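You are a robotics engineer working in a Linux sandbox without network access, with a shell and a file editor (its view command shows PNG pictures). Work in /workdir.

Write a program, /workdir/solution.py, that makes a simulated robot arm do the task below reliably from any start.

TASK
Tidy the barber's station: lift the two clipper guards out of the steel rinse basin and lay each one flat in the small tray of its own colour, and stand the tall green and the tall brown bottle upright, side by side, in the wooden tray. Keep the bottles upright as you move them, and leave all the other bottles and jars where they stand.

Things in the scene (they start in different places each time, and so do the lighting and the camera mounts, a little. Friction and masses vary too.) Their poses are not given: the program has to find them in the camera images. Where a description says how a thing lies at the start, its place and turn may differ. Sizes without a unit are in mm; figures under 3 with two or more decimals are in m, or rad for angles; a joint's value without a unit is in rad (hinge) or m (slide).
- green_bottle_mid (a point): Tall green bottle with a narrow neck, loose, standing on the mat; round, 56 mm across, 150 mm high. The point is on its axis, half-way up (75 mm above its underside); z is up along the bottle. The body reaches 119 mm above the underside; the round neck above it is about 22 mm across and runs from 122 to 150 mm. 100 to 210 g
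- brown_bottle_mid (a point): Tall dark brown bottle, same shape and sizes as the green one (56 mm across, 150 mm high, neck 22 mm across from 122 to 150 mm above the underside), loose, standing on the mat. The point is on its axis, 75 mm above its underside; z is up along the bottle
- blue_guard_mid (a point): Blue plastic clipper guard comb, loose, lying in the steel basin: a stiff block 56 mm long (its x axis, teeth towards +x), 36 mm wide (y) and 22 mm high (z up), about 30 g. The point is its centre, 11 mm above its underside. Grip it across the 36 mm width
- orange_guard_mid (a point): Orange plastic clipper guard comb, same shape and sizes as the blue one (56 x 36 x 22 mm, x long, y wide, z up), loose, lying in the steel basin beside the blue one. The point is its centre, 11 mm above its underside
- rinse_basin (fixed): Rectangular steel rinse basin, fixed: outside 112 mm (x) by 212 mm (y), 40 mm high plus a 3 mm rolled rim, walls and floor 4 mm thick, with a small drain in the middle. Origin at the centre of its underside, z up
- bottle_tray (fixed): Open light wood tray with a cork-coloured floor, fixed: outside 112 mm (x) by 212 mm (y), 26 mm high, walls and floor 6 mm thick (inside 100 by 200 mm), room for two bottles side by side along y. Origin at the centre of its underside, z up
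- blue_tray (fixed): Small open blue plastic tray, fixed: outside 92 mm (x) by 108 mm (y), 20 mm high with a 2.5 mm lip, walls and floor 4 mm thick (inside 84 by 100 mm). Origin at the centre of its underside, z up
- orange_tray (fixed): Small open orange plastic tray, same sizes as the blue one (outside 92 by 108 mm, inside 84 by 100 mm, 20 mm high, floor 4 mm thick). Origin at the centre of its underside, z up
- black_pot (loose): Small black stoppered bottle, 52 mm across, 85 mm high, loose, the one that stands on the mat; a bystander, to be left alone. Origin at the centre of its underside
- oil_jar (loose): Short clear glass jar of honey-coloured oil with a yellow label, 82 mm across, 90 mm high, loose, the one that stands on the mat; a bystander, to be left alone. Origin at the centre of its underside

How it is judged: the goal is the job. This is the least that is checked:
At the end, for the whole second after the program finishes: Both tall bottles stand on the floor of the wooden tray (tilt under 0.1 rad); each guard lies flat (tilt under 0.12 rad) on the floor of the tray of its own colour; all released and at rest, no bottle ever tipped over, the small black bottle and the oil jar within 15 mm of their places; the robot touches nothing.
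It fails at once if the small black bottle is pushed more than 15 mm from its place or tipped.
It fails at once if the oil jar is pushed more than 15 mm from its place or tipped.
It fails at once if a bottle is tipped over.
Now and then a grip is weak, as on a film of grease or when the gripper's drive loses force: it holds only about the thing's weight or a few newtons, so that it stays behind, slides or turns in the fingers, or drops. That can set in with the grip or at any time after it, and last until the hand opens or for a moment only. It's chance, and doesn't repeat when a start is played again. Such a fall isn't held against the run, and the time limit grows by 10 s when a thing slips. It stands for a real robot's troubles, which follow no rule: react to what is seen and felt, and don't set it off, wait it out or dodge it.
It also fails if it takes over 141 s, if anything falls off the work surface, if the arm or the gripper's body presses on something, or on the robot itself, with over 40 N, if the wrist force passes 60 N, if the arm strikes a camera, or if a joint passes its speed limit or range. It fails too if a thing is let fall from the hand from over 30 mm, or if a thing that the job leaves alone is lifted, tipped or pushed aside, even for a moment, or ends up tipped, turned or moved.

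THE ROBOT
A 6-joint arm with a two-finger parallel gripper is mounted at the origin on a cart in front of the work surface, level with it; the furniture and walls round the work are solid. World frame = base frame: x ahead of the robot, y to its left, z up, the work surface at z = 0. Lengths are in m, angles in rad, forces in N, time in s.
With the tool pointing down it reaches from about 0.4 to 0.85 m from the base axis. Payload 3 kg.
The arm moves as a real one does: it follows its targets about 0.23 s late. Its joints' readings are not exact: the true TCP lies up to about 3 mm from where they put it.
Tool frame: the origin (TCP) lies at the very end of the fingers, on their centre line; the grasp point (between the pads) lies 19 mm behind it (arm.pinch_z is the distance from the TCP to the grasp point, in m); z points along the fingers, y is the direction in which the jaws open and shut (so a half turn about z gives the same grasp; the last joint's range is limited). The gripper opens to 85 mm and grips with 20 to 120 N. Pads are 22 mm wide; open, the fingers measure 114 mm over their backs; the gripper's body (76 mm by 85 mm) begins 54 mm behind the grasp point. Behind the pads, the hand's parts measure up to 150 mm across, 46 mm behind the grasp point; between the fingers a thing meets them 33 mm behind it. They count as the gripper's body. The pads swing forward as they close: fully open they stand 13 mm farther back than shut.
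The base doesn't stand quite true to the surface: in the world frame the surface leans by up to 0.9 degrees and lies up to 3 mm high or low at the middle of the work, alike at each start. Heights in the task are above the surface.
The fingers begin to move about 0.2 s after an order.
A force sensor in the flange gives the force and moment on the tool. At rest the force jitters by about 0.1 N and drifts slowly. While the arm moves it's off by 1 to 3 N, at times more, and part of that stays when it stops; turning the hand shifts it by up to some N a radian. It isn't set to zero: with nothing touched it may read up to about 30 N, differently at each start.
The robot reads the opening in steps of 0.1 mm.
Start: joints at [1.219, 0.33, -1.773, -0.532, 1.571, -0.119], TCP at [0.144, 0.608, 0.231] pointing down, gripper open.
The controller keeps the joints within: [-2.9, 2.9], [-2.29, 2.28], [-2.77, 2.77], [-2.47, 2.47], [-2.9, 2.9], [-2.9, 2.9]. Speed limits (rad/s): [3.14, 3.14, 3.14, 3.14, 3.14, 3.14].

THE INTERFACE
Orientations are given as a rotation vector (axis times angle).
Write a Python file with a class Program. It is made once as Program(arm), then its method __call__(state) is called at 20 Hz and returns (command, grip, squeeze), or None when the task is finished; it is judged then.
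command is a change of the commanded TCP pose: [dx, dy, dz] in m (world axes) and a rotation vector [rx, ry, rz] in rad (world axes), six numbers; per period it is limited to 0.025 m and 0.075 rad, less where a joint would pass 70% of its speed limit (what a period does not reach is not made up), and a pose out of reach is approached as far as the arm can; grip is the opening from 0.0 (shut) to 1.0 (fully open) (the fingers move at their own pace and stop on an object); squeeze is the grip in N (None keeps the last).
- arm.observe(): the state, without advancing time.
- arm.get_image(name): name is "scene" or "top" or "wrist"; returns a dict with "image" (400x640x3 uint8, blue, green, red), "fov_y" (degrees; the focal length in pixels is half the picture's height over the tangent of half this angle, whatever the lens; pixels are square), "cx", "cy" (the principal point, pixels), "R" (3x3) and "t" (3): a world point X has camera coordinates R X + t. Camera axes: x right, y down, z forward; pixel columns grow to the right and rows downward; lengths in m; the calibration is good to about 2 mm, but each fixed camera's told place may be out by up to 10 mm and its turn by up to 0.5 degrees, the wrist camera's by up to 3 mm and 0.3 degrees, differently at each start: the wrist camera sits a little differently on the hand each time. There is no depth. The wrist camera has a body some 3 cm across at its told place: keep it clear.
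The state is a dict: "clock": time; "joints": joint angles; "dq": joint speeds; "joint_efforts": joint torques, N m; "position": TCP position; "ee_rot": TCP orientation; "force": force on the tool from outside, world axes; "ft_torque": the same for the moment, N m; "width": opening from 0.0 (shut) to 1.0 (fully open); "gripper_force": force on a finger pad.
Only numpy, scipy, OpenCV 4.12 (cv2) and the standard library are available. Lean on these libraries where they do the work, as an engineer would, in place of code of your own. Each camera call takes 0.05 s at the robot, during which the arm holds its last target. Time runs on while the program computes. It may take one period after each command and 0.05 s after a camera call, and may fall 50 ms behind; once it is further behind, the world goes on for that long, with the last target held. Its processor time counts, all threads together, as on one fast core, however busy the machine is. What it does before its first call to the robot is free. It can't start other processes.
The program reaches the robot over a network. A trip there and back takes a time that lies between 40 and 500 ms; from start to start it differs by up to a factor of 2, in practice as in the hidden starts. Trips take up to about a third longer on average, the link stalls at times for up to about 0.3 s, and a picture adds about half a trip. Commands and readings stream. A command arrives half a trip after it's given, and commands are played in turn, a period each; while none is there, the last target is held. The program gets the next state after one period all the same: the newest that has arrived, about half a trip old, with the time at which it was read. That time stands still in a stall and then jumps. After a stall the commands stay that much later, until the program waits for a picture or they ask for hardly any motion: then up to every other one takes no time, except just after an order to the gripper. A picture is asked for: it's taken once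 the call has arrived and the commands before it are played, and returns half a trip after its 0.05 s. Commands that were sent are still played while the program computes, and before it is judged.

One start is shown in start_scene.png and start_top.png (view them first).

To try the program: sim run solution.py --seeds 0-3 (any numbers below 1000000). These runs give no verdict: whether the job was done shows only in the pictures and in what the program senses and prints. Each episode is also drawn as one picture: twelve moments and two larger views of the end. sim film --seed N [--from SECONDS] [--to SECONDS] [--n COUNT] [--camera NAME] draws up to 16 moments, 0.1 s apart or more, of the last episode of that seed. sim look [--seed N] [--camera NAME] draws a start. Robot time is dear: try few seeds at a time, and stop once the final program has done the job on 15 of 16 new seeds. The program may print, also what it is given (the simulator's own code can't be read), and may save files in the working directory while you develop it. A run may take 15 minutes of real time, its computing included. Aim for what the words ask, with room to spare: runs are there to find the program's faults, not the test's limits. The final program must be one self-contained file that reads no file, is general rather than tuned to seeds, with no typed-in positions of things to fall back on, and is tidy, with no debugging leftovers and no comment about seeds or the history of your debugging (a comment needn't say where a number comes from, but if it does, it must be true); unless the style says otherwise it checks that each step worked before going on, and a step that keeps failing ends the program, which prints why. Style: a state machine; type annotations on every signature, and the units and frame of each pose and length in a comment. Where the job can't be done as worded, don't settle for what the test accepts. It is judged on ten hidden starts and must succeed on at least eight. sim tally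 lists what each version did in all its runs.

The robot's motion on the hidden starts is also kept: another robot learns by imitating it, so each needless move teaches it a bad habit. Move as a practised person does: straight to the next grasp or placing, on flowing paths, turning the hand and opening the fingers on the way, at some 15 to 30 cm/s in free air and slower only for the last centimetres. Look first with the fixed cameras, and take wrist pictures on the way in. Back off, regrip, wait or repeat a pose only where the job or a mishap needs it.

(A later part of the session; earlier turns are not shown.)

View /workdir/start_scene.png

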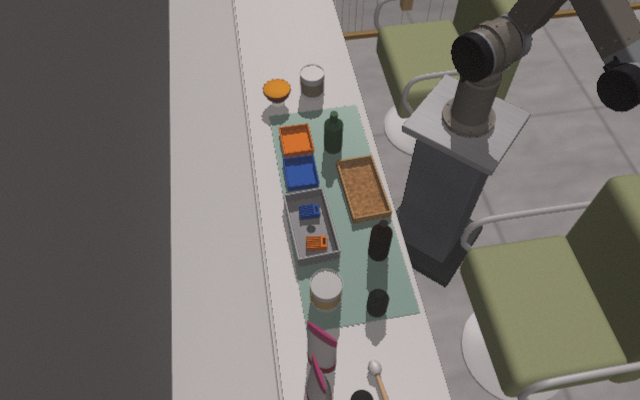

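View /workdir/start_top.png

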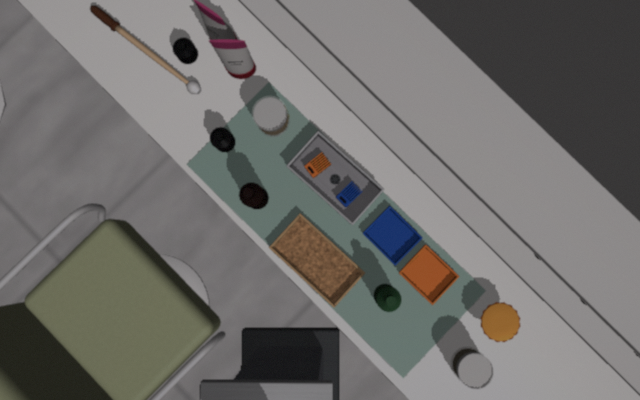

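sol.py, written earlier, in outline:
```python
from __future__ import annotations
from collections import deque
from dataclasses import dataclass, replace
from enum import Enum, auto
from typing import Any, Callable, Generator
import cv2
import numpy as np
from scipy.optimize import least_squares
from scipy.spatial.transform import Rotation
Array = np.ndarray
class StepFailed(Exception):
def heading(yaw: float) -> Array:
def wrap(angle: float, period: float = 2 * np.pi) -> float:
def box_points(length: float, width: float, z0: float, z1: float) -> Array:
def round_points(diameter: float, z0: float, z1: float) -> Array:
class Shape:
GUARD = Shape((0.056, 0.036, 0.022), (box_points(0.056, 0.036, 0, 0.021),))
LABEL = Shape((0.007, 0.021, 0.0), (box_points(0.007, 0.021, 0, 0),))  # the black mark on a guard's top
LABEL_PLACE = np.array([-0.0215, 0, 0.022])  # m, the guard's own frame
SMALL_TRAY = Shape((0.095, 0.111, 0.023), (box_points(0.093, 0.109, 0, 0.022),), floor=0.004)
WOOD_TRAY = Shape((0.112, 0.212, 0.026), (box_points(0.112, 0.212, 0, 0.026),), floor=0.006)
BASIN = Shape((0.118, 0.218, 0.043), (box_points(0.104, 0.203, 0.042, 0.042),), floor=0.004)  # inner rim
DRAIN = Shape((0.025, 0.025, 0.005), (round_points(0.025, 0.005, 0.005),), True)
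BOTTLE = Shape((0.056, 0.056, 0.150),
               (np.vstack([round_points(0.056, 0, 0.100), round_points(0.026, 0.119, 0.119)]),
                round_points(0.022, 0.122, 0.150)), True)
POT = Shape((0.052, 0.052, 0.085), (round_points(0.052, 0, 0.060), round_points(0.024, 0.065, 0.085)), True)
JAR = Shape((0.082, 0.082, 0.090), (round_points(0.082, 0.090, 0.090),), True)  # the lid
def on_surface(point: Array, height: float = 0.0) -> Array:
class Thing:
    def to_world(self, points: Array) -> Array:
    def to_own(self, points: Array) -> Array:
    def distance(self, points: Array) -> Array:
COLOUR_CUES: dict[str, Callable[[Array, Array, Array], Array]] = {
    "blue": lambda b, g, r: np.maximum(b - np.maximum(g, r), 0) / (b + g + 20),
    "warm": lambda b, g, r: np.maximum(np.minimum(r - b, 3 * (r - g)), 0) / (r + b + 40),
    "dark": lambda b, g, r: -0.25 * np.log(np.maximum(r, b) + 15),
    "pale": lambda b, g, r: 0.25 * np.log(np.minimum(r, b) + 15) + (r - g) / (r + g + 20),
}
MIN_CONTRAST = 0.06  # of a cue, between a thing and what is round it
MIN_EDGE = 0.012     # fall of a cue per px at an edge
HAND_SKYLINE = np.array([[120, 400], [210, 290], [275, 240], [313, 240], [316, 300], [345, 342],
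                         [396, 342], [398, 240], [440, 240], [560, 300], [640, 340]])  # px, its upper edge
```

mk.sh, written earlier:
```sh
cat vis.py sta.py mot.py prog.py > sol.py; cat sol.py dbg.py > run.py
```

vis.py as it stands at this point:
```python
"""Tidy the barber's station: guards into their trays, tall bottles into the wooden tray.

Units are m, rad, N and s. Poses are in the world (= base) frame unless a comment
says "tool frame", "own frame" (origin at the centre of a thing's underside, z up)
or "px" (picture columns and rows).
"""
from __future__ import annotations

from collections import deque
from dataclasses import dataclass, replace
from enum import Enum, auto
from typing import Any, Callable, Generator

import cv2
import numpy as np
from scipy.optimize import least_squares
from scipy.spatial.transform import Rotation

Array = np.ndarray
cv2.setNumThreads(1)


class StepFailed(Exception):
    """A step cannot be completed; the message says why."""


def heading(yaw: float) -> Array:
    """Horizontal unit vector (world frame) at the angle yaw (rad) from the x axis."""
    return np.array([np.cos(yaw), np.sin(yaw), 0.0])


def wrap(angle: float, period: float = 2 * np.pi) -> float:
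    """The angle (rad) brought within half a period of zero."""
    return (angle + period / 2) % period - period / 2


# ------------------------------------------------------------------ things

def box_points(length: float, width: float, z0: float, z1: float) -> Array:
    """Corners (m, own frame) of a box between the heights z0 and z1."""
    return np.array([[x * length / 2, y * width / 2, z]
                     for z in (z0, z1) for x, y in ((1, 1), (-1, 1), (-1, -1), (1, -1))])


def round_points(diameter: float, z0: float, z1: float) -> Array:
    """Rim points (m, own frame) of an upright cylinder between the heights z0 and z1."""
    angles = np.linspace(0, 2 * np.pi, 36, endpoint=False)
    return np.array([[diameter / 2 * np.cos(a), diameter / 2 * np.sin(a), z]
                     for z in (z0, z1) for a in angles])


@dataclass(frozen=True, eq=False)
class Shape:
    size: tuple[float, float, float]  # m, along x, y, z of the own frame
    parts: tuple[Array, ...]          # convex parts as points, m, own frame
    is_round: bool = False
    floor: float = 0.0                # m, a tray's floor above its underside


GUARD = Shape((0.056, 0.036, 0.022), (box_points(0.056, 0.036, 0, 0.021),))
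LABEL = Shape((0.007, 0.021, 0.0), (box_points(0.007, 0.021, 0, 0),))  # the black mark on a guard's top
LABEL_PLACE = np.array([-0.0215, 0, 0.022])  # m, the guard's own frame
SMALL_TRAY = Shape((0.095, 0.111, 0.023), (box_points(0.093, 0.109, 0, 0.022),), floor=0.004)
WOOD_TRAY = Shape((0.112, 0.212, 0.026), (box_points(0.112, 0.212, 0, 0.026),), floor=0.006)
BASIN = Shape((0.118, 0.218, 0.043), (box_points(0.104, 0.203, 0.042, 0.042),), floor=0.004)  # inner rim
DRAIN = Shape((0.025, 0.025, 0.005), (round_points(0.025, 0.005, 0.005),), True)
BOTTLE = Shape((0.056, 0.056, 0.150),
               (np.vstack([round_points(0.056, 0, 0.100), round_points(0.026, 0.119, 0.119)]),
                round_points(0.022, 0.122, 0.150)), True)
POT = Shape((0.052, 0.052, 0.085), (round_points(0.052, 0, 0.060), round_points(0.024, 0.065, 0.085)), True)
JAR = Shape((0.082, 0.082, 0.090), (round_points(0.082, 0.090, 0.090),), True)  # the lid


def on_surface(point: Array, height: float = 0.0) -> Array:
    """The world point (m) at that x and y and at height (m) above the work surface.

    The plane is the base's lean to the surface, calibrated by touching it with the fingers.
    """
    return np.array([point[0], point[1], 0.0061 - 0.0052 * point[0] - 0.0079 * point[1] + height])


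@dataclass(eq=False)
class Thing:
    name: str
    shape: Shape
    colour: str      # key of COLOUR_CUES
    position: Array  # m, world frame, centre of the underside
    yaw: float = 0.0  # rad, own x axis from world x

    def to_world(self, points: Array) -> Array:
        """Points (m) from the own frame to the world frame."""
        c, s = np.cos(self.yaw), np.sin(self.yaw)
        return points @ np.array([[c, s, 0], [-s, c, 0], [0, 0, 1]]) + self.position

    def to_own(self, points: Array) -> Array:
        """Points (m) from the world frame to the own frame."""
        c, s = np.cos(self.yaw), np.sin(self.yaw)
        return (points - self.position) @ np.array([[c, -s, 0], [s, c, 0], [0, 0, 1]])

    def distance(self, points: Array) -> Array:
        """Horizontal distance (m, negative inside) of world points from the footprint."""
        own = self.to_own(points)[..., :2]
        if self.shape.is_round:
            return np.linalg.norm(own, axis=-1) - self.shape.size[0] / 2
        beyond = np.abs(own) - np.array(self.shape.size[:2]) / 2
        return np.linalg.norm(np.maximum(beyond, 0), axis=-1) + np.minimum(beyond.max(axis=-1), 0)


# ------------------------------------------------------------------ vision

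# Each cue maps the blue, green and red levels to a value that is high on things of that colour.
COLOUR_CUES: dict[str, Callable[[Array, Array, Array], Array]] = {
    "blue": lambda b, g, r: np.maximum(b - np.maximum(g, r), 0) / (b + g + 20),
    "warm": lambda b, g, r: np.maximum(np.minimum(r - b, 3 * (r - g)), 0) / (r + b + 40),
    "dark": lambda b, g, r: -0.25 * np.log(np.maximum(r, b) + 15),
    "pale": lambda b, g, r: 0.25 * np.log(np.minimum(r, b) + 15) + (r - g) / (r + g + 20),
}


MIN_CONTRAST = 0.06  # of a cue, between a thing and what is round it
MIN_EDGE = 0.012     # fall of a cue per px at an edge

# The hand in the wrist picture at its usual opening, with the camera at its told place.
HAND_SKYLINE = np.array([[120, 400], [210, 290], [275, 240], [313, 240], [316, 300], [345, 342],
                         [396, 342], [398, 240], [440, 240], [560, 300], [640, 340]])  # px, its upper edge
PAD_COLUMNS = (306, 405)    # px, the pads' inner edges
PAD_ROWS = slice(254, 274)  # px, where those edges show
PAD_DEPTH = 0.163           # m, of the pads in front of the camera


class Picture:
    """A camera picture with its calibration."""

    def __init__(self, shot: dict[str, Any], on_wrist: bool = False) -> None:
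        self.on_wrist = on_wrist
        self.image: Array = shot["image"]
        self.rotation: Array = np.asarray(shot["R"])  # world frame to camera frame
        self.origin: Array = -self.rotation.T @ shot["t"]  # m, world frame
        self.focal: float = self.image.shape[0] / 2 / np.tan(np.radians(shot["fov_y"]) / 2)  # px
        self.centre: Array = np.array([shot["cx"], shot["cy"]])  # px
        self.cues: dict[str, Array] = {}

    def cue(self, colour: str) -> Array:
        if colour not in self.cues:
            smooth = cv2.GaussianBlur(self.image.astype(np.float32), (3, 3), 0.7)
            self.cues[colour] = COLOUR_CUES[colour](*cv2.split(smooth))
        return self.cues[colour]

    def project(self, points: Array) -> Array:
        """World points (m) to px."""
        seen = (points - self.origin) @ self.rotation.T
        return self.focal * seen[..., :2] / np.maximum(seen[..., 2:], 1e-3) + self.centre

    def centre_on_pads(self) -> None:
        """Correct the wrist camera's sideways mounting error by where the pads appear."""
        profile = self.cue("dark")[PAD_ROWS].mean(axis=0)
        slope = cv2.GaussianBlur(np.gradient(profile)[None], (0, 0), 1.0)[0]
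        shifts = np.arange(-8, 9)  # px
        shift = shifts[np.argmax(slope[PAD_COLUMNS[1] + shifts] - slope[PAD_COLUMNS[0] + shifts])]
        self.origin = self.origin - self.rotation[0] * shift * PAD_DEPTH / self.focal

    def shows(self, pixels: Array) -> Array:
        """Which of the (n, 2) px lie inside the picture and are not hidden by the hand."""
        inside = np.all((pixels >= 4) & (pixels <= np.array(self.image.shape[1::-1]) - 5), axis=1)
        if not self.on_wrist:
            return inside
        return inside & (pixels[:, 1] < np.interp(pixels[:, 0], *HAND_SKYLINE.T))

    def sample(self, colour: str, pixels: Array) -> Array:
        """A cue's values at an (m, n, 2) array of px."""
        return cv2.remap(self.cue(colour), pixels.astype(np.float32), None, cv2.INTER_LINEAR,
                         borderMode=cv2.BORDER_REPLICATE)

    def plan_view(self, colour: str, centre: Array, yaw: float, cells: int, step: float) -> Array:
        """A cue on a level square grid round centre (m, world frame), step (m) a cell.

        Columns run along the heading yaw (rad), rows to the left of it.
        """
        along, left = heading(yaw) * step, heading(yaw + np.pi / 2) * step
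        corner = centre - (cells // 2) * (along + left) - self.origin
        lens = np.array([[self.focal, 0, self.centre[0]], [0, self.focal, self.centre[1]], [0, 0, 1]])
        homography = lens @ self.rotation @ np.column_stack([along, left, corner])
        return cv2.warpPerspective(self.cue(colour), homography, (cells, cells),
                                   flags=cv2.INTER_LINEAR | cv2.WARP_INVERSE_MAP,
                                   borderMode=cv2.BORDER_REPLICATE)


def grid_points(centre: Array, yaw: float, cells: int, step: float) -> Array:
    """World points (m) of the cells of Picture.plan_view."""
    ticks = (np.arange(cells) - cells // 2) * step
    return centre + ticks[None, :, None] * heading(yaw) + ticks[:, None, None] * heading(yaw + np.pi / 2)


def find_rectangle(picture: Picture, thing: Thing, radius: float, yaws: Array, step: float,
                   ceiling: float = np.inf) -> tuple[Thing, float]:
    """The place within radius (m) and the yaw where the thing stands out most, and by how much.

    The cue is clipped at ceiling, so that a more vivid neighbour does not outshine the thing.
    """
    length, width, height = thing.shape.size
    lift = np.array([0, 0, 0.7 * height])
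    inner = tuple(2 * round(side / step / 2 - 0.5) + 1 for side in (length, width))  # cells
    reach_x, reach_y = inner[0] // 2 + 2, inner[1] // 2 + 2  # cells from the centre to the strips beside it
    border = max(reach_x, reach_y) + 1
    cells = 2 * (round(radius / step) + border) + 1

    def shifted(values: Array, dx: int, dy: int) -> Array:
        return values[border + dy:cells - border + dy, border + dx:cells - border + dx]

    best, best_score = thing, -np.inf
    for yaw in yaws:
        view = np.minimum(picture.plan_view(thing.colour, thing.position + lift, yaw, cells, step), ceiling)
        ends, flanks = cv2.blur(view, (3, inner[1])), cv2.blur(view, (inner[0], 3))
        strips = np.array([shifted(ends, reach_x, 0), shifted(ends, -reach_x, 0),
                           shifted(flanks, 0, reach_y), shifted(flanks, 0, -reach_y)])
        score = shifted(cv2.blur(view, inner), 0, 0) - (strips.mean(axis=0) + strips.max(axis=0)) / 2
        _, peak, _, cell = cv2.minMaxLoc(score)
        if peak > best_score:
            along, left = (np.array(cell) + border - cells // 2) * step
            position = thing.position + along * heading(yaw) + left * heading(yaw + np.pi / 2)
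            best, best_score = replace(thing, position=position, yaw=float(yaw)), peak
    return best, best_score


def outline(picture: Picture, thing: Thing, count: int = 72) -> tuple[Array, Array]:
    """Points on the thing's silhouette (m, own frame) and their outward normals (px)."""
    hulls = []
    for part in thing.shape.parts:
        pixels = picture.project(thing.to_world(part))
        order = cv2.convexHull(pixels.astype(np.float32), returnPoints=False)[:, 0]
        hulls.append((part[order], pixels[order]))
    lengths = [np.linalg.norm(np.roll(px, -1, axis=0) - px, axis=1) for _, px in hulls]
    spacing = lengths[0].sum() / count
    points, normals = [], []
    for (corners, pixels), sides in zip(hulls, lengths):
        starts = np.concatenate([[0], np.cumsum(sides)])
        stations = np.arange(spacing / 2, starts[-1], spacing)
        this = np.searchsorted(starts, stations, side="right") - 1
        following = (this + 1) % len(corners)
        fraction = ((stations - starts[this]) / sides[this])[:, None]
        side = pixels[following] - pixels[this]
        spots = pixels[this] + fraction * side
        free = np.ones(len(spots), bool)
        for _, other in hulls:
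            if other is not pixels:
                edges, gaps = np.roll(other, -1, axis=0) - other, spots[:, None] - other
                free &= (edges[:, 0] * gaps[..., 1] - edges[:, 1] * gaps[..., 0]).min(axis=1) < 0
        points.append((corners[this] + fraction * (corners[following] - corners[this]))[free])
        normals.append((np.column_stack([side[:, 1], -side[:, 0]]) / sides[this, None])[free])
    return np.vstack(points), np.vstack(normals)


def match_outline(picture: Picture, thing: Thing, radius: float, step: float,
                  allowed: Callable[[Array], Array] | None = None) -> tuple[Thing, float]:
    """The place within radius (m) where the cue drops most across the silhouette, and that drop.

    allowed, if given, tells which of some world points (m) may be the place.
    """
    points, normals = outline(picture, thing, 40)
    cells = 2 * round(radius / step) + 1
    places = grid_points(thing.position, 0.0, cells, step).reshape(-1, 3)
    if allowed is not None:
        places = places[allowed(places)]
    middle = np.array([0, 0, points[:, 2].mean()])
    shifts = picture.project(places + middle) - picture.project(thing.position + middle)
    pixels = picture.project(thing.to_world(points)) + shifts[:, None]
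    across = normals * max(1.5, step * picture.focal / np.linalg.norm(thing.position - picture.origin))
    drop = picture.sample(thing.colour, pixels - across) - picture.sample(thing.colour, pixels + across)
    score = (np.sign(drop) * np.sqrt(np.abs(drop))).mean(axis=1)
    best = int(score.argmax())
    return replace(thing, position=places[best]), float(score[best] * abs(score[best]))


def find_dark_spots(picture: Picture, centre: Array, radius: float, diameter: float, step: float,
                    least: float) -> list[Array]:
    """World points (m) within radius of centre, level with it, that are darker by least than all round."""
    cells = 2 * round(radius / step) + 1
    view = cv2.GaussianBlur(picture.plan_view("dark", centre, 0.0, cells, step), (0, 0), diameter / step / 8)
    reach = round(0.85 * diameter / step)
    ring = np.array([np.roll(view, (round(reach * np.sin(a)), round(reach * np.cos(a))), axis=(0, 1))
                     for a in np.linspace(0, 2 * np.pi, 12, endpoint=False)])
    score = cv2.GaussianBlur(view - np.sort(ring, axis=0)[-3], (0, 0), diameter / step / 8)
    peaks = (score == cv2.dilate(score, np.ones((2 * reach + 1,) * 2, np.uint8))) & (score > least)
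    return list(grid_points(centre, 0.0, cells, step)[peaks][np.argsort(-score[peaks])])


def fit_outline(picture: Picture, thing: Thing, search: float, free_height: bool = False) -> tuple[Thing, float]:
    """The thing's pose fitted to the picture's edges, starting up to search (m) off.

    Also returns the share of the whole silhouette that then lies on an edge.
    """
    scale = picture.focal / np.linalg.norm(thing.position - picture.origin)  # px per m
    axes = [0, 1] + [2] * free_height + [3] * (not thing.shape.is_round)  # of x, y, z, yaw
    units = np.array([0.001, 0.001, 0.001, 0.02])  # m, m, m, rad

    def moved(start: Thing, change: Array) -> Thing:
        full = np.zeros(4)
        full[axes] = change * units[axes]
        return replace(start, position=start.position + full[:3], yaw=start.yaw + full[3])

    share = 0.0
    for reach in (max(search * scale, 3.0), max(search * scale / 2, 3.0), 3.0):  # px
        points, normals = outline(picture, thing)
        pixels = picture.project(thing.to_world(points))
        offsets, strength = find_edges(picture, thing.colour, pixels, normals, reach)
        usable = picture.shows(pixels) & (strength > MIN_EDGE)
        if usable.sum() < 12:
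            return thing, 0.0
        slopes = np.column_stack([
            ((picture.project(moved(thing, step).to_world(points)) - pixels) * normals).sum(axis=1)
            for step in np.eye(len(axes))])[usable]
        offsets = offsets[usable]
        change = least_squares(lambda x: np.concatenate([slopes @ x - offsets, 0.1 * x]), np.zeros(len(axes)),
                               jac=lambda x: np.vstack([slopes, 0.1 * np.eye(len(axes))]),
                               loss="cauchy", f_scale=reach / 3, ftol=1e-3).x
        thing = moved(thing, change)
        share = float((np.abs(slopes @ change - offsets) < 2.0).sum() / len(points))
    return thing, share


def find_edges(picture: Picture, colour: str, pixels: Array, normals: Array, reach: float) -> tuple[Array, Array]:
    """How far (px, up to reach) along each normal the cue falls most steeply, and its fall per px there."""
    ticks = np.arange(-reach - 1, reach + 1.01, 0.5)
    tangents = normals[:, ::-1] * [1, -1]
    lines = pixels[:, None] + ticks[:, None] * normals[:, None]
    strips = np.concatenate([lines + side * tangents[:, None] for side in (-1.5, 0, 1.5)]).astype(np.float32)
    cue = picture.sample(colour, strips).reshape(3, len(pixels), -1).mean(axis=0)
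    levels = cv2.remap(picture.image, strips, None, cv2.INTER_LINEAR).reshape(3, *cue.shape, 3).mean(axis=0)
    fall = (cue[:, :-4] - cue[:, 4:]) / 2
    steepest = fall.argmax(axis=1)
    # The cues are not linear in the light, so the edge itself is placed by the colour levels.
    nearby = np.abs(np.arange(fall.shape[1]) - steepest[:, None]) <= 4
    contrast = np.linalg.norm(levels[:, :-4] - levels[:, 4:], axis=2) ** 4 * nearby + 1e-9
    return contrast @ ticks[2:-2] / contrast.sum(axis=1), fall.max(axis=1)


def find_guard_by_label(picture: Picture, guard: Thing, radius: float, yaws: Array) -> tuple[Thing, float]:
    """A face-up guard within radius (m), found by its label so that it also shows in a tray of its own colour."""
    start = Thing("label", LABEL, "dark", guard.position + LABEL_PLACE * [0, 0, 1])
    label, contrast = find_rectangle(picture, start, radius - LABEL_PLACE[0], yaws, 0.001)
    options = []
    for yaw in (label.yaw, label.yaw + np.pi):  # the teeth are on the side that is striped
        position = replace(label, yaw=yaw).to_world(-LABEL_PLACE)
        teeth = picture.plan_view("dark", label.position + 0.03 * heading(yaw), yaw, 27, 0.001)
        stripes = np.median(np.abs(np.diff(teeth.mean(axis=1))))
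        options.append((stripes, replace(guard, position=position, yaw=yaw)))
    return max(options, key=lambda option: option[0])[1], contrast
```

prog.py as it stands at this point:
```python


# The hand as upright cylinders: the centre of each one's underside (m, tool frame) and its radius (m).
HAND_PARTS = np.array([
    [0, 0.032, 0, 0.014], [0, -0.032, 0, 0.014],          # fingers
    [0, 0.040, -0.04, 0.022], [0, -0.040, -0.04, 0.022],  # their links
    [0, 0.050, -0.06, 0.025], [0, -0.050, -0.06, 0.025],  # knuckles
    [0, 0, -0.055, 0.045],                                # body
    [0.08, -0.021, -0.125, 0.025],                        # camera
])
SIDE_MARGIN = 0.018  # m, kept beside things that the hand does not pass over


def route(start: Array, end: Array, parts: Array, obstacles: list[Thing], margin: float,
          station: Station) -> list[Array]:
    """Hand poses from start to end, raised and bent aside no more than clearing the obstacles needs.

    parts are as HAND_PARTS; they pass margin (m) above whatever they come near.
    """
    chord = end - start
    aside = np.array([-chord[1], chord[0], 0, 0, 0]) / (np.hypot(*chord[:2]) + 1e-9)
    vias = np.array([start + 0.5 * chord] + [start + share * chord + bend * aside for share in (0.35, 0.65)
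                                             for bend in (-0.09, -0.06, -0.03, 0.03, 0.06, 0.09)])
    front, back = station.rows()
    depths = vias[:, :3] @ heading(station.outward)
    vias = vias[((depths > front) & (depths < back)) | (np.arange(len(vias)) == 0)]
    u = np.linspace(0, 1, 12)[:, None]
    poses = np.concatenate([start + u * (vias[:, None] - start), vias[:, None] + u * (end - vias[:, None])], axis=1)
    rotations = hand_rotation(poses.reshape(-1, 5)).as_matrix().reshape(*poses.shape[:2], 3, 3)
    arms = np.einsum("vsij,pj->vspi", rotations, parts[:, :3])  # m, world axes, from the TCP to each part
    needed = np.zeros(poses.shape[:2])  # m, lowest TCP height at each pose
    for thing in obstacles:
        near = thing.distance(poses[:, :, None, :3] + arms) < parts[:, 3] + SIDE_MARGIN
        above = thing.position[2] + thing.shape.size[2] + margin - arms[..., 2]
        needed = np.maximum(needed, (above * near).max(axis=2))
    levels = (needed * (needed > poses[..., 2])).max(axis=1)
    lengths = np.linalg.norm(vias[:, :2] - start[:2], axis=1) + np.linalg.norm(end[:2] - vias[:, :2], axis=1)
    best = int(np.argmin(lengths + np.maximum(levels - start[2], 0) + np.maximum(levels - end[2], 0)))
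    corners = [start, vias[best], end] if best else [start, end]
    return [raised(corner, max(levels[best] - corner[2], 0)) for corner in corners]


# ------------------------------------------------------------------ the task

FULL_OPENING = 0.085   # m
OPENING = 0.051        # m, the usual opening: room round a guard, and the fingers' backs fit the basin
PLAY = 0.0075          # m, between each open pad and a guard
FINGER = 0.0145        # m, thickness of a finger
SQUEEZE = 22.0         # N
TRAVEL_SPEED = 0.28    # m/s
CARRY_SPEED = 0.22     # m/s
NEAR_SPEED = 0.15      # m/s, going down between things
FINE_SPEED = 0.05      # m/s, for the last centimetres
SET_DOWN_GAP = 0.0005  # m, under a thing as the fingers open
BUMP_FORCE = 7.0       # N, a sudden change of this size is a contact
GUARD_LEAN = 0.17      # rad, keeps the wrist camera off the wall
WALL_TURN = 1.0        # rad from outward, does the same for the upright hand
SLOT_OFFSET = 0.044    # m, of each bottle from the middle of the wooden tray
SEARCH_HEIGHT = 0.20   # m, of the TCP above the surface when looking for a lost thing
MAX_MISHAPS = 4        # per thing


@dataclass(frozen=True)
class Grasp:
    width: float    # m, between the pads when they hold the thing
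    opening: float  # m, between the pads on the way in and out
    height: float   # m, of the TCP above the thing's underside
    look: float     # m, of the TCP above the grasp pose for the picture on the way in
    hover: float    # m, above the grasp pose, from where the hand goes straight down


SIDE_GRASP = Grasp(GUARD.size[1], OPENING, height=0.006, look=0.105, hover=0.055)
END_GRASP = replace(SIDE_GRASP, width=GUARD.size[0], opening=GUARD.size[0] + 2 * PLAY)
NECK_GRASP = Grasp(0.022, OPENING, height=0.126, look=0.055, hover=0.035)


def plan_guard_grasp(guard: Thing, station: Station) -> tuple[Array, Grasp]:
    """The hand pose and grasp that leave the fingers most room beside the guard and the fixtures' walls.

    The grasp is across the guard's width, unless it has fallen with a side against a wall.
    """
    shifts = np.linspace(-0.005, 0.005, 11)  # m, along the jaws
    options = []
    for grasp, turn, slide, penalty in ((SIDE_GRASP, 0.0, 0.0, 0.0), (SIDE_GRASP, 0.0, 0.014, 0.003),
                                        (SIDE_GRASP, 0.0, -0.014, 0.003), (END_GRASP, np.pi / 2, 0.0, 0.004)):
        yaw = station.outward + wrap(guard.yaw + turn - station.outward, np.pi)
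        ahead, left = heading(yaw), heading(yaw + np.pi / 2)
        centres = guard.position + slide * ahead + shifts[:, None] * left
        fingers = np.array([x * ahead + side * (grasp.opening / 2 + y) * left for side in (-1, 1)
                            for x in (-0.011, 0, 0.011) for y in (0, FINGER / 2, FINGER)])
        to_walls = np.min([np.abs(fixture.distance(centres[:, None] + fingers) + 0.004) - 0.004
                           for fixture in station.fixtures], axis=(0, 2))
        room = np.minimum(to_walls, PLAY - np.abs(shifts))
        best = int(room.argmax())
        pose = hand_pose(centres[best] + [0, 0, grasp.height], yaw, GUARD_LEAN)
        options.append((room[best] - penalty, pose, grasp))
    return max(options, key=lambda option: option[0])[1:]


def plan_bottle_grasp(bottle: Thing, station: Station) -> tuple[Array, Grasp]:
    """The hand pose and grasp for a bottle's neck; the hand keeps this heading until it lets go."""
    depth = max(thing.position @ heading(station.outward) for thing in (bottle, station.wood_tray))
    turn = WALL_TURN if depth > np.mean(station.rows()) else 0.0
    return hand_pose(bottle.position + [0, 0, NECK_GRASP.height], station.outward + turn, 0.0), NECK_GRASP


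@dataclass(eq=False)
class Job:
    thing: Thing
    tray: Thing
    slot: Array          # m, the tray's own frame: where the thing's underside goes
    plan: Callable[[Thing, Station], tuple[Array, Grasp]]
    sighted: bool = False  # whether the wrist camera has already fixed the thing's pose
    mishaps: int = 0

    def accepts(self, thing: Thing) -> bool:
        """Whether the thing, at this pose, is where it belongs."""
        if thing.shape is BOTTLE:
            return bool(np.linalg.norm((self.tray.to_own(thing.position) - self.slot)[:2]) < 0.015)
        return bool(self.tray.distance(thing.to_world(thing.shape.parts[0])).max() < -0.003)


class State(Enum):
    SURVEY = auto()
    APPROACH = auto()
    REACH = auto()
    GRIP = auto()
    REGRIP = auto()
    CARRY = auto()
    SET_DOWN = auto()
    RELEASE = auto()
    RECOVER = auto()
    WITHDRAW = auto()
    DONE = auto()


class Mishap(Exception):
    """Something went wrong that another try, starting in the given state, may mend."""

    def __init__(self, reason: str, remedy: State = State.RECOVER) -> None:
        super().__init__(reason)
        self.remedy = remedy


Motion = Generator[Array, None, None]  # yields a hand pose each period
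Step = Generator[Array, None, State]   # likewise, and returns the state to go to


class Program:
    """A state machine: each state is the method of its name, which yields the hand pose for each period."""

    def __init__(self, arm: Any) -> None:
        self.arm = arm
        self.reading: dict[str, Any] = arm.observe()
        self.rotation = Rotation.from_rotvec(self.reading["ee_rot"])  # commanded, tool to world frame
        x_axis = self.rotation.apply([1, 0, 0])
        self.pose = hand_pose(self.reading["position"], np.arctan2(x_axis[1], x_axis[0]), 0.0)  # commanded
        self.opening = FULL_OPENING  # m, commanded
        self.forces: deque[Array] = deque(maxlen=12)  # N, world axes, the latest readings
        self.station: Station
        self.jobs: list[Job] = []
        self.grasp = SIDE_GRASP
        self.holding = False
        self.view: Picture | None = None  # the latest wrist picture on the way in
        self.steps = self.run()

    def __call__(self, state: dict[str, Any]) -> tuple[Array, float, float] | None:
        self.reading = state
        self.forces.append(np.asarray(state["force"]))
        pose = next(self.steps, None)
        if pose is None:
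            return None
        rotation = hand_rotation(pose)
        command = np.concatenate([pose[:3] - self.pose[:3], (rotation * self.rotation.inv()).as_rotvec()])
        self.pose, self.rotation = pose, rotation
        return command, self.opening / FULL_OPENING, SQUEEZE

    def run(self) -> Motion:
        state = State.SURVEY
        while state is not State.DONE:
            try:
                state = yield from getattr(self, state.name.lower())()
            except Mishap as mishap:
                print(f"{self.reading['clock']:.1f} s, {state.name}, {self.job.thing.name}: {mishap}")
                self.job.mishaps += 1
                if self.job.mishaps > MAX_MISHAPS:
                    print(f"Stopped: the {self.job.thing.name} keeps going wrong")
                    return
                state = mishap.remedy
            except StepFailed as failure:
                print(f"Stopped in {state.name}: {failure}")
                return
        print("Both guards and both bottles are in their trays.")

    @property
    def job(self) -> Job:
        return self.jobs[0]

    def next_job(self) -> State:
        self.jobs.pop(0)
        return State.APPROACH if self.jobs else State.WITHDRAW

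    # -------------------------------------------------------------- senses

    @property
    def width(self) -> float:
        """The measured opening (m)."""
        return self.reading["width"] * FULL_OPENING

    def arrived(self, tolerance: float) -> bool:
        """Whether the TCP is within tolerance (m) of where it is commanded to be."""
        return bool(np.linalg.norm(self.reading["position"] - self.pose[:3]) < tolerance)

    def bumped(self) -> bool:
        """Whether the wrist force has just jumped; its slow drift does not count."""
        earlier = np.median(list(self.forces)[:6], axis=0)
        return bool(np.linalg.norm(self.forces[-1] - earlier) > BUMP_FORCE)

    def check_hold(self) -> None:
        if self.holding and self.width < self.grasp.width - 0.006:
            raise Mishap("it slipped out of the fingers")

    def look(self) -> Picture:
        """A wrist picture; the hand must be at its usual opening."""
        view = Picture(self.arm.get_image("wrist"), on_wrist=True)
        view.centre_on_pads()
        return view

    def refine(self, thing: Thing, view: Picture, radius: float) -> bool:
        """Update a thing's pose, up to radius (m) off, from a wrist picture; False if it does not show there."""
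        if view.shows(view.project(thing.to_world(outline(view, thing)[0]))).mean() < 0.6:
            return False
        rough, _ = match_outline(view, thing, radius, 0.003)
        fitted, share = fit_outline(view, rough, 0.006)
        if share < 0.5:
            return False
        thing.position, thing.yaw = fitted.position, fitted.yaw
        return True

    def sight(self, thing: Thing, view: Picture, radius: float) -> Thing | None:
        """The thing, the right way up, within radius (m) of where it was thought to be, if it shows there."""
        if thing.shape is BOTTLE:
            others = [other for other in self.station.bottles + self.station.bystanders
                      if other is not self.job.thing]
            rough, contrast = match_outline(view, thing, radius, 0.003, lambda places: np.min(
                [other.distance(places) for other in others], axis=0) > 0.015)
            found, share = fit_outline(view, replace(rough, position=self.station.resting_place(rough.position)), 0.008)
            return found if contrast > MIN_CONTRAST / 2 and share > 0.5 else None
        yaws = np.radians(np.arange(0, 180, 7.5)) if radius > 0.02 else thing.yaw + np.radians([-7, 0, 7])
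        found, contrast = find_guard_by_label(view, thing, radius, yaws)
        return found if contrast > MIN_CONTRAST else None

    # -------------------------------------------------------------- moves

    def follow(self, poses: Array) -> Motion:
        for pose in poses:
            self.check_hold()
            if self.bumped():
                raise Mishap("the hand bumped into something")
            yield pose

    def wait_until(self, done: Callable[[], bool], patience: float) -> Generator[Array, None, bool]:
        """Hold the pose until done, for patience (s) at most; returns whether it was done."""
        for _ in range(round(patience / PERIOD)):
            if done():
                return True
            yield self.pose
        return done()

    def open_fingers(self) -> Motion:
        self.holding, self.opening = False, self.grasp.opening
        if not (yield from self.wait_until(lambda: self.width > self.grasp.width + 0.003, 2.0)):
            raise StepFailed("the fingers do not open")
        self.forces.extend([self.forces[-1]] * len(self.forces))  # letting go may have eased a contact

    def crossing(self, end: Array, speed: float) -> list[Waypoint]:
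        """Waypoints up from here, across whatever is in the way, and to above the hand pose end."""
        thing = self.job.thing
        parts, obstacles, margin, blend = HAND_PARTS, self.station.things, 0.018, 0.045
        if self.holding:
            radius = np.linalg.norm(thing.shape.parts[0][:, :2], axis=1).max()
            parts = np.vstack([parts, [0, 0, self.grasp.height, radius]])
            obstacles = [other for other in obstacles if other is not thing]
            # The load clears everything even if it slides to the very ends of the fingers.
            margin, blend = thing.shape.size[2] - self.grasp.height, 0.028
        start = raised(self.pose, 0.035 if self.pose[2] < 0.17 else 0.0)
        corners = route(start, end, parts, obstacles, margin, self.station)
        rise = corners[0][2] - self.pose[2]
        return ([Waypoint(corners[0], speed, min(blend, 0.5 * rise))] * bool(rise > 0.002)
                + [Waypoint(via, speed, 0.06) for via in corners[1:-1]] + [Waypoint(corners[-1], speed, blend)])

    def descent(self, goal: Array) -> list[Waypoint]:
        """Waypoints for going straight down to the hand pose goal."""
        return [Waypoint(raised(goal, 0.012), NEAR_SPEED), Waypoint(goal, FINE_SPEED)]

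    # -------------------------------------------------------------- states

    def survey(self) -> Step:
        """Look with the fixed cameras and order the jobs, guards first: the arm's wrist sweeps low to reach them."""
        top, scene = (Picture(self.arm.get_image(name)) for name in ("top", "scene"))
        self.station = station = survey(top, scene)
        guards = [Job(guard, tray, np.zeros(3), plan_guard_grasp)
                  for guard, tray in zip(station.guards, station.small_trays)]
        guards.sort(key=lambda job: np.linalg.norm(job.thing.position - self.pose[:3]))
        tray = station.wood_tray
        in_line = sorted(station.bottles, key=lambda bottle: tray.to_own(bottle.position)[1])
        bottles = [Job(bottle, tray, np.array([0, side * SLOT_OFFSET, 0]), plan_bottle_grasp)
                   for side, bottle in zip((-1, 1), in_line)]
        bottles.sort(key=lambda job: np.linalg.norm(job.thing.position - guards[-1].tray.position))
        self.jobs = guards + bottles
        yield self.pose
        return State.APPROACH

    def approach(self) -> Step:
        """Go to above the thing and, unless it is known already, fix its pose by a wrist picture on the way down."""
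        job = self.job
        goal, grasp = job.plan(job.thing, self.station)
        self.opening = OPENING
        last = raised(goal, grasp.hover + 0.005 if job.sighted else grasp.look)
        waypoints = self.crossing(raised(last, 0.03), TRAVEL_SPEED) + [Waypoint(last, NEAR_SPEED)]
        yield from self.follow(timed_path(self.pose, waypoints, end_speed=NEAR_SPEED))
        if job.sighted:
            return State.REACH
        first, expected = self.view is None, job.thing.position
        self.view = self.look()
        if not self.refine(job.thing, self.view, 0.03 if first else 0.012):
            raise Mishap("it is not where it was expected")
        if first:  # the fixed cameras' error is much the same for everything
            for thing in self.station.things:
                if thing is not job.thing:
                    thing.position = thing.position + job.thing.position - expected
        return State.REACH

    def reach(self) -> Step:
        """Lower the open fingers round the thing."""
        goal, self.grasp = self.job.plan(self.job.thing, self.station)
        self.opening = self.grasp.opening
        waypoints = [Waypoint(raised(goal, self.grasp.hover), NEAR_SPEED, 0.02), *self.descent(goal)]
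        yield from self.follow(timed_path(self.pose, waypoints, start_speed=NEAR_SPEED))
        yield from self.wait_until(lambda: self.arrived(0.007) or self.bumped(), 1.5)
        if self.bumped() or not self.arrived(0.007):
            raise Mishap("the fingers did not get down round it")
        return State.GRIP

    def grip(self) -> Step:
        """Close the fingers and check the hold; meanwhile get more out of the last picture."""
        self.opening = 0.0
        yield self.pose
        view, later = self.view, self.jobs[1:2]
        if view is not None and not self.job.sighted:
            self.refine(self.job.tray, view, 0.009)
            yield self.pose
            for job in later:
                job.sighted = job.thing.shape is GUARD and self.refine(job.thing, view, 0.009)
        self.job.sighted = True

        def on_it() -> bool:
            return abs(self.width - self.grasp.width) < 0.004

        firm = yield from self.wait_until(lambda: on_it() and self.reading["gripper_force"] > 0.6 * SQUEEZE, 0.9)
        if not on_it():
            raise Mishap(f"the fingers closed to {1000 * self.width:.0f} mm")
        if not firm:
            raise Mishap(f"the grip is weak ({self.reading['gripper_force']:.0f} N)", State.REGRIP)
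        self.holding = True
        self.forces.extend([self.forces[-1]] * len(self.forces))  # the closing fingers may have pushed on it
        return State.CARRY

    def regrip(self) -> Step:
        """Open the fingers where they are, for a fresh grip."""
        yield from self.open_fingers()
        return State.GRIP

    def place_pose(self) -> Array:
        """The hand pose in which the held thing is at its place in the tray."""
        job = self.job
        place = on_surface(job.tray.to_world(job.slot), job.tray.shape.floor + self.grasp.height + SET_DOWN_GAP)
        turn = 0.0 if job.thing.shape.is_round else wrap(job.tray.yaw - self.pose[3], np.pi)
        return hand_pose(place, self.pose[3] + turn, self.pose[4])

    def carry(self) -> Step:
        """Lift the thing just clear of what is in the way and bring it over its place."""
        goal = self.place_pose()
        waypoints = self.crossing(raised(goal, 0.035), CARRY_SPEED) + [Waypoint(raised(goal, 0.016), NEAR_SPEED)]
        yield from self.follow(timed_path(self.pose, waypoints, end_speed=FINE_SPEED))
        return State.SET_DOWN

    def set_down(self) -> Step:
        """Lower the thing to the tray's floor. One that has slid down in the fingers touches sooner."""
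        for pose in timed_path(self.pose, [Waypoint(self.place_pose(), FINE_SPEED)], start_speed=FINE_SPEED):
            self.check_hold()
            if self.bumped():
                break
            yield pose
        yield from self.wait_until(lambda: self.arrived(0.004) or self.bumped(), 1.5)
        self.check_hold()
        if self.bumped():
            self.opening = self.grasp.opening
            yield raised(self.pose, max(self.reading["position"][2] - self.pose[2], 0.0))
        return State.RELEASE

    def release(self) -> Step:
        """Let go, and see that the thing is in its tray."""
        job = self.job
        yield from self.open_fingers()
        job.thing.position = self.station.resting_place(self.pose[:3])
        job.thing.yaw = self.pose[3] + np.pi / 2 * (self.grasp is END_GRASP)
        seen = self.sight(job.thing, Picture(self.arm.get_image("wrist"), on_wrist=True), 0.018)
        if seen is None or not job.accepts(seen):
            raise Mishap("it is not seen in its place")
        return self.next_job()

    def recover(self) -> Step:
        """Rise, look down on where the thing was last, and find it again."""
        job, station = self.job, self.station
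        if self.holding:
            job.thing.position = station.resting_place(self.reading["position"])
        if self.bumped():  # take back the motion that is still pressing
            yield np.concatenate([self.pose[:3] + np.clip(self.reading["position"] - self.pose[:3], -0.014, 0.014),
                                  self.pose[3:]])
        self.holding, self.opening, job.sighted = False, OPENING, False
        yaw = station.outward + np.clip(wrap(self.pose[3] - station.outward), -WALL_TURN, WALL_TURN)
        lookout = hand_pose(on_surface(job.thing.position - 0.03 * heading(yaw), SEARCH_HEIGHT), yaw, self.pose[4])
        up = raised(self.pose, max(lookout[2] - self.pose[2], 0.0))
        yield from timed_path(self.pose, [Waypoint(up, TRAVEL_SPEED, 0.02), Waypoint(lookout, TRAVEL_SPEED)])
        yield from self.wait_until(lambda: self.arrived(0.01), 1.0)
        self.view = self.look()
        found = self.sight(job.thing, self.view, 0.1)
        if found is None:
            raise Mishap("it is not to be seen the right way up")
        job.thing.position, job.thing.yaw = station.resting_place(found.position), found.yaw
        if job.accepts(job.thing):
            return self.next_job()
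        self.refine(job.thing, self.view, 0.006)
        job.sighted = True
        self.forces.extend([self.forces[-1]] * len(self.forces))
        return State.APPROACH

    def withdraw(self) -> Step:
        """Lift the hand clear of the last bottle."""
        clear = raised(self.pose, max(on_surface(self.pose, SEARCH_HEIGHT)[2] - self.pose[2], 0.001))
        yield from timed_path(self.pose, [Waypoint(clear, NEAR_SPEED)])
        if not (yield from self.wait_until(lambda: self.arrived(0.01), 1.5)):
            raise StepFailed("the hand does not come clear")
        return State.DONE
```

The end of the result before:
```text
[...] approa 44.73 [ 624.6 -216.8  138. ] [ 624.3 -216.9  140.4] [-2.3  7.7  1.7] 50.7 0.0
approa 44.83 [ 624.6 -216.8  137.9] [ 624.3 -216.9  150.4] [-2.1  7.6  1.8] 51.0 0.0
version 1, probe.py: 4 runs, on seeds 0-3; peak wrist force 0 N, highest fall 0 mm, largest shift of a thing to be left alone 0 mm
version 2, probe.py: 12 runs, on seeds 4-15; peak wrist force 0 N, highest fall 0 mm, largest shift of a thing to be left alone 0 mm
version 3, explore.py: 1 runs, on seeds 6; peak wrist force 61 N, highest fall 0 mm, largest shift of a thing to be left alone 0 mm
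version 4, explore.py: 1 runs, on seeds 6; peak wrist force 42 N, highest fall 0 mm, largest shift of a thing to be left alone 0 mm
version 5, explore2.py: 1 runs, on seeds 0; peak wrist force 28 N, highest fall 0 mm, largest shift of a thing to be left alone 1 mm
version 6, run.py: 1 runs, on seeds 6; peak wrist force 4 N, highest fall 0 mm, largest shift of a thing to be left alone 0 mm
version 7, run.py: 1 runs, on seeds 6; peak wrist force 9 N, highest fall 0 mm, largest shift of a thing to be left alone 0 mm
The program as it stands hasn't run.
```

```bash
cd /workdir; python3 - <<'E'
def rep(s,a,b,n=1):
    assert s.count(a)>=1,a
    return s.replace(a,b)
s=open('vis.py').read()
s=rep(s,'''    "dark": lambda''','''    "not blue": lambda b, g, r: -COLOUR_CUES["blue"](b, g, r),
    "not warm": lambda b, g, r: -COLOUR_CUES["warm"](b, g, r),
    "dark": lambda''')
s=rep(s,'Thing("label", LABEL, "dark", ','Thing("label", LABEL, f"not {guard.colour}", ')
s=rep(s,'''        stripes = np.median(np.abs(np.diff(teeth.mean(axis=1))))
''','''        colour = picture.plan_view(guard.colour, label.position + 0.03 * heading(yaw), yaw, 27, 0.001)
        stripes = np.median(np.abs(np.diff(teeth.mean(axis=1)))) * colour.mean()
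''')
open('vis.py','w').write(s)
s=open('prog.py').read()
s=rep(s,'''    def accepts(self, thing: Thing) -> bool:
        """Whether the thing, at this pose, is where it belongs."""''','''    def accepts(self, thing: Thing, fallen: bool) -> bool:
        """Whether the thing, at this pose, is where it belongs. A fallen guard near a wall may lean on it."""''')
s=rep(s,".max() < -0.003)",".max() < (-0.014 if fallen else -0.005))")
s=rep(s,"job.accepts(seen)","job.accepts(seen, fallen=False)")
s=rep(s,"job.accepts(job.thing)","job.accepts(job.thing, fallen=True)")
s=rep(s,'''        self.station: Station
''','''        self.touching_until = 0.0  # s, until when the force still shows an intended contact
        self.station: Station
''')
s=rep(s,'''        self.holding = False
        self.view''','''        self.grip_pose = self.pose  # where the fingers last closed
        self.holding = False
        self.view''')
s=rep(s,'''        return bool(np.linalg.norm(self.forces[-1] - earlier) > BUMP_FORCE)
''','''        jump = np.linalg.norm(self.forces[-1] - earlier)
        return bool(jump > BUMP_FORCE and self.reading["clock"] > self.touching_until)

    def expect_touch(self) -> None:
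        """Taking hold or letting go changes the wrist force for a moment."""
        self.touching_until = self.reading["clock"] + 1.0

    def grip_is_firm(self) -> bool:
        return self.reading["gripper_force"] > 0.6 * SQUEEZE
''')
import re
s=rep(s,"        self.forces.extend([self.forces[-1]] * len(self.forces))\n","")
s=re.sub(r"self.forces.extend\(.*","self.expect_touch()",s)
s=rep(s,'''            self.check_hold()
            if self.bumped():
                raise Mishap("the hand bumped into something")
            yield pose
''','''            yield from self.check_way()
            yield pose
''')
s=rep(s,'''    def follow(''','''    def ease_off(self) -> Motion:
        """Take back the commanded motion that the arm has not made yet."""
        here = np.concatenate([self.reading["position"], self.pose[3:]])
        yield from np.linspace(self.pose, here, int(np.linalg.norm(here - self.pose) / 0.02) + 2)[1:]
        self.expect_touch()

    def check_way(self) -> Motion:
        """Break off the move if the load is lost or the hand meets something."""
        self.check_hold()
        if self.bumped():
            yield from self.ease_off()
            raise Mishap("the hand bumped into something", State.CARRY if self.holding else State.RECOVER)

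    def follow(''')
s=rep(s,"0.035 if self.pose[2] < 0.17 else 0.0)","0.035 if self.holding or self.pose[2] < 0.17 else 0.0)")
s=rep(s,'''        if self.bumped() or not self.arrived(0.007):
            raise Mishap("the fingers did not get down round it")
''','''        yield from self.check_way()
        if not self.arrived(0.007):
            raise Mishap("the fingers did not get down round it")
''')
s=rep(s,'''        self.opening = 0.0
''','''        self.opening, self.grip_pose = 0.0, self.pose
''')
s=rep(s,'on_it() and self.reading["gripper_force"] > 0.6 * SQUEEZE, 0.9)','on_it() and self.grip_is_firm(), 0.9)')
s=rep(s,'''        """Open the fingers where they are, for a fresh grip."""
''','''        """Put the thing back down if it is off the ground, and open the fingers for a fresh grip."""
        self.expect_touch()
        yield from self.follow(timed_path(self.pose, [Waypoint(self.grip_pose, NEAR_SPEED)], start_speed=NEAR_SPEED))
        yield from self.wait_until(lambda: self.arrived(0.003), 0.8)
        self.check_hold()
''')
s=rep(s,'''        yield from self.follow(timed_path(self.pose, waypoints, end_speed=FINE_SPEED))
''','''        overlap = self.job.thing.shape.size[2] - self.grasp.height  # m, of the fingers on the thing
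        for pose in timed_path(self.pose, waypoints, end_speed=FINE_SPEED):
            yield from self.check_way()
            if not self.grip_is_firm() and np.linalg.norm(self.pose[:3] - self.grip_pose[:3]) < overlap:
                raise Mishap("the grip has gone weak", State.REGRIP)
            yield pose
''')
s=rep(s,'''            self.opening = self.grasp.opening
            yield raised(self.pose, max(self.reading["position"][2] - self.pose[2], 0.0))
''','''            self.opening = self.grasp.opening
            yield from self.ease_off()
''')
a=s.index("        if self.bumped():  # take back"); b=s.index("        self.holding, self.opening, job.sighted")
s=s[:a]+s[b:]
s=rep(s,"CARRY_SPEED = 0.22","CARRY_SPEED = 0.25")
open('prog.py','w').write(s)
E
sh mk.sh; cat > t8.py <<'E'
from sol import *
import pickle,time
log,pics,ev=pickle.load(open('d/r1.pk','rb'))
for n,cur,im,st,pose in pics[2:]:
    if cur not in('recover','approach','release'): continue
    v=Picture(im,True); o=v.origin.copy(); v.centre_on_pads(); print(cur,round(st['clock'],1),'pad',round((v.origin-o)@v.rotation[0]*1e3,1),end=' ')
    for c in('blue','warm'):
        t0=time.process_time(); g,s=find_guard_by_label(v,Thing('g',GUARD,c,on_surface(pose,.004)),.1,np.radians(np.arange(0,180,7.5))); print('|',c,(g.position*1e3).round(),round(np.degrees(wrap(g.yaw))),round(s,2),round(time.process_time()-t0,2),end=' ')
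    print()
E
python3 t8.py
```

```text
approach 4.1 pad -1.7 | blue [ 510. -105.    8.] -38 0.13 0.11 | warm [ 442. -183.    8.] -52 0.46 0.09 
recover 7.6 pad -1.7 | blue [ 510. -105.    8.] -38 0.11 0.07 | warm [ 442. -183.    8.] -52 0.41 0.07 
recover 11.6 pad -1.7 | blue [ 511. -105.    9.] -38 0.1 0.07 | warm [ 445. -182.    9.] -52 0.37 0.1 
release 16.9 pad -2.2 | blue [ 468. -365.   11.] 75 0.1 0.12 | warm [ 439. -412.   11.] -52 0.54 0.12 
recover 22.0 pad -1.7 | blue [ 510. -105.    9.] -38 0.1 0.11 | warm [ 548. -258.    9.] -83 0.11 0.1 
recover 25.9 pad -1.7 | blue [ 512. -105.    8.] -38 0.11 0.1 | warm [ 560. -233.    8.] -23 0.11 0.1 
recover 29.7 pad -1.7 | blue [ 512. -106.    8.] -38 0.11 0.11 | warm [ 561. -234.    8.] -23 0.11 0.12 
release 34.5 pad -1.7 | blue [ 526. -304.   10.] -45 0.2 0.14 | warm [ 529. -282.   10.] -180 0.26 0.1 
approach 36.4 pad -2.2 | blue [ 528. -300.   11.] -38 0.12 0.12 | warm [ 443. -410.   11.] -45 0.47 0.12 
recover 39.7 pad -2.2 | blue [ 442. -397.   11.] -52 0.06 0.11 | warm [ 440. -411.   11.] -52 0.45 0.11 
release 44.5 pad -3.3 | blue [ 526. -301.    9.] -30 0.08 0.11 | warm [ 597. -271.    9.] 45 0.12 0.12 
approach 46.1 pad -2.2 | blue [465.  36.   7.] 135 0.02 0.12 | warm [645.  24.   7.] 22 0.04 0.11 
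release 50.1 pad -3.3 | blue [ 572. -126.    8.] 97 0.02 0.11 | warm [ 556. -228.    8.] -23 0.07 0.09
```

```bash
cd /workdir; python3 - <<'E'
def rep(s,a,b,n=1):
    assert s.count(a)>=1,a
    return s.replace(a,b)
s=open('vis.py').read()
s=rep(s,'''    "not blue": lambda b, g, r: -COLOUR_CUES["blue"](b, g, r),
    "not warm": lambda b, g, r: -COLOUR_CUES["warm"](b, g, r),
''','''    "bright blue": lambda b, g, r: np.sqrt(np.maximum(b - r, 10)),
    "bright warm": lambda b, g, r: np.sqrt(np.maximum(r - b, 10)),
''')
a=s.index("LABEL = ");b=s.index("SMALL_TRAY = ");s=s[:a]+s[b:]
s=s[:s.index("def find_guard_by_label")]+'''def guard_face() -> Array:
    """How bright a guard's top is, in 1 mm cells (columns along its x, rows along its y): grooves and a black label."""
    x, y = np.meshgrid(np.arange(-26, 27), np.arange(-16, 17))  # mm, own frame
    grooves = (x > -12) * (1 - np.cos(2 * np.pi * y / 5.4)) / 2
    label = (np.abs(x + 21) <= 3) & (np.abs(y) <= 10)
    return cv2.GaussianBlur((1 - 0.45 * grooves - label).astype(np.float32), (0, 0), 0.7)


def find_guard_face(picture: Picture, guard: Thing, radius: float, yaws: Array) -> tuple[Thing, float]:
    """The face-up guard within radius (m), and how well it correlates; works in a tray of its own colour too."""
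    face, step = guard_face(), 0.001
    cells = 2 * round(radius / step) + face.shape[1]
    top = guard.position + [0, 0, GUARD.size[2]]
    best, best_score = guard, -np.inf
    for yaw in yaws:
        view = picture.plan_view(f"bright {guard.colour}", top, yaw, cells, step)
        # A faint even ripple keeps the correlation defined, and low, where the view is blank.
        view += np.float32(0.4) * (-1) ** np.arange(cells, dtype=np.float32)
        _, peak, _, corner = cv2.minMaxLoc(cv2.matchTemplate(view, face, cv2.TM_CCOEFF_NORMED))
        if peak > best_score:
            along, left = (np.array(corner) + np.array(face.shape[::-1]) // 2 - cells // 2) * step
            position = guard.position + along * heading(yaw) + left * heading(yaw + np.pi / 2)
            best, best_score = replace(guard, position=position, yaw=float(yaw)), peak
    return best, best_score
'''
open('vis.py','w').write(s)
E
sh mk.sh; sed -i 's/find_guard_by_label/find_guard_face/; s/0,180,7.5/0,360,5/' t8.py; python3 t8.py
```

```text
approach 4.1 pad -1.7 | blue [ 508. -104.    8.] -40 0.85 0.32 | warm [ 442. -183.    8.] -55 0.89 0.31 
recover 7.6 pad -1.7 | blue [ 509. -105.    8.] -40 0.75 0.3 | warm [ 442. -183.    8.] -55 0.86 0.31 
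recover 11.6 pad -1.7 | blue [ 509. -105.    9.] -40 0.88 0.31 | warm [ 444. -181.    9.] -55 0.77 0.29 
release 16.9 pad -2.2 | blue [ 433. -453.   11.] -125 0.4 0.34 | warm [ 441. -411.   11.] -50 0.86 0.33 
recover 22.0 pad -1.7 | blue [ 509. -104.    9.] -40 0.85 0.28 | warm [ 493. -284.    9.] -15 0.3 0.26 
recover 25.9 pad -1.7 | blue [ 510. -105.    8.] -40 0.78 0.27 | warm [ 612. -165.    8.] -80 0.24 0.26 
recover 29.7 pad -1.7 | blue [ 511. -105.    8.] -40 0.77 0.31 | warm [ 612. -164.    8.] -80 0.25 0.35 
release 34.5 pad -1.7 | blue [ 525. -304.   10.] -45 0.85 0.36 | warm [ 594. -218.   10.] -45 0.41 0.37 
approach 36.4 pad -2.2 | blue [ 396. -408.   11.] -160 0.46 0.19 | warm [ 476. -305.   11.] -45 0.43 0.19 
recover 39.7 pad -2.2 | blue [ 395. -407.   11.] -160 0.47 0.18 | warm [ 475. -305.   11.] -45 0.42 0.18 
release 44.5 pad -3.3 | blue [611. -95.   9.] 40 0.35 0.21 | warm [ 644. -173.    9.] 70 0.5 0.2 
approach 46.1 pad -2.2 | blue [707. -52.   7.] 55 0.34 0.2 | warm [ 657. -126.    7.] -40 0.38 0.2 
release 50.1 pad -3.3 | blue [708. -58.   8.] 50 0.33 0.21 | warm [ 735. -145.    8.] 5 0.45 0.2
```

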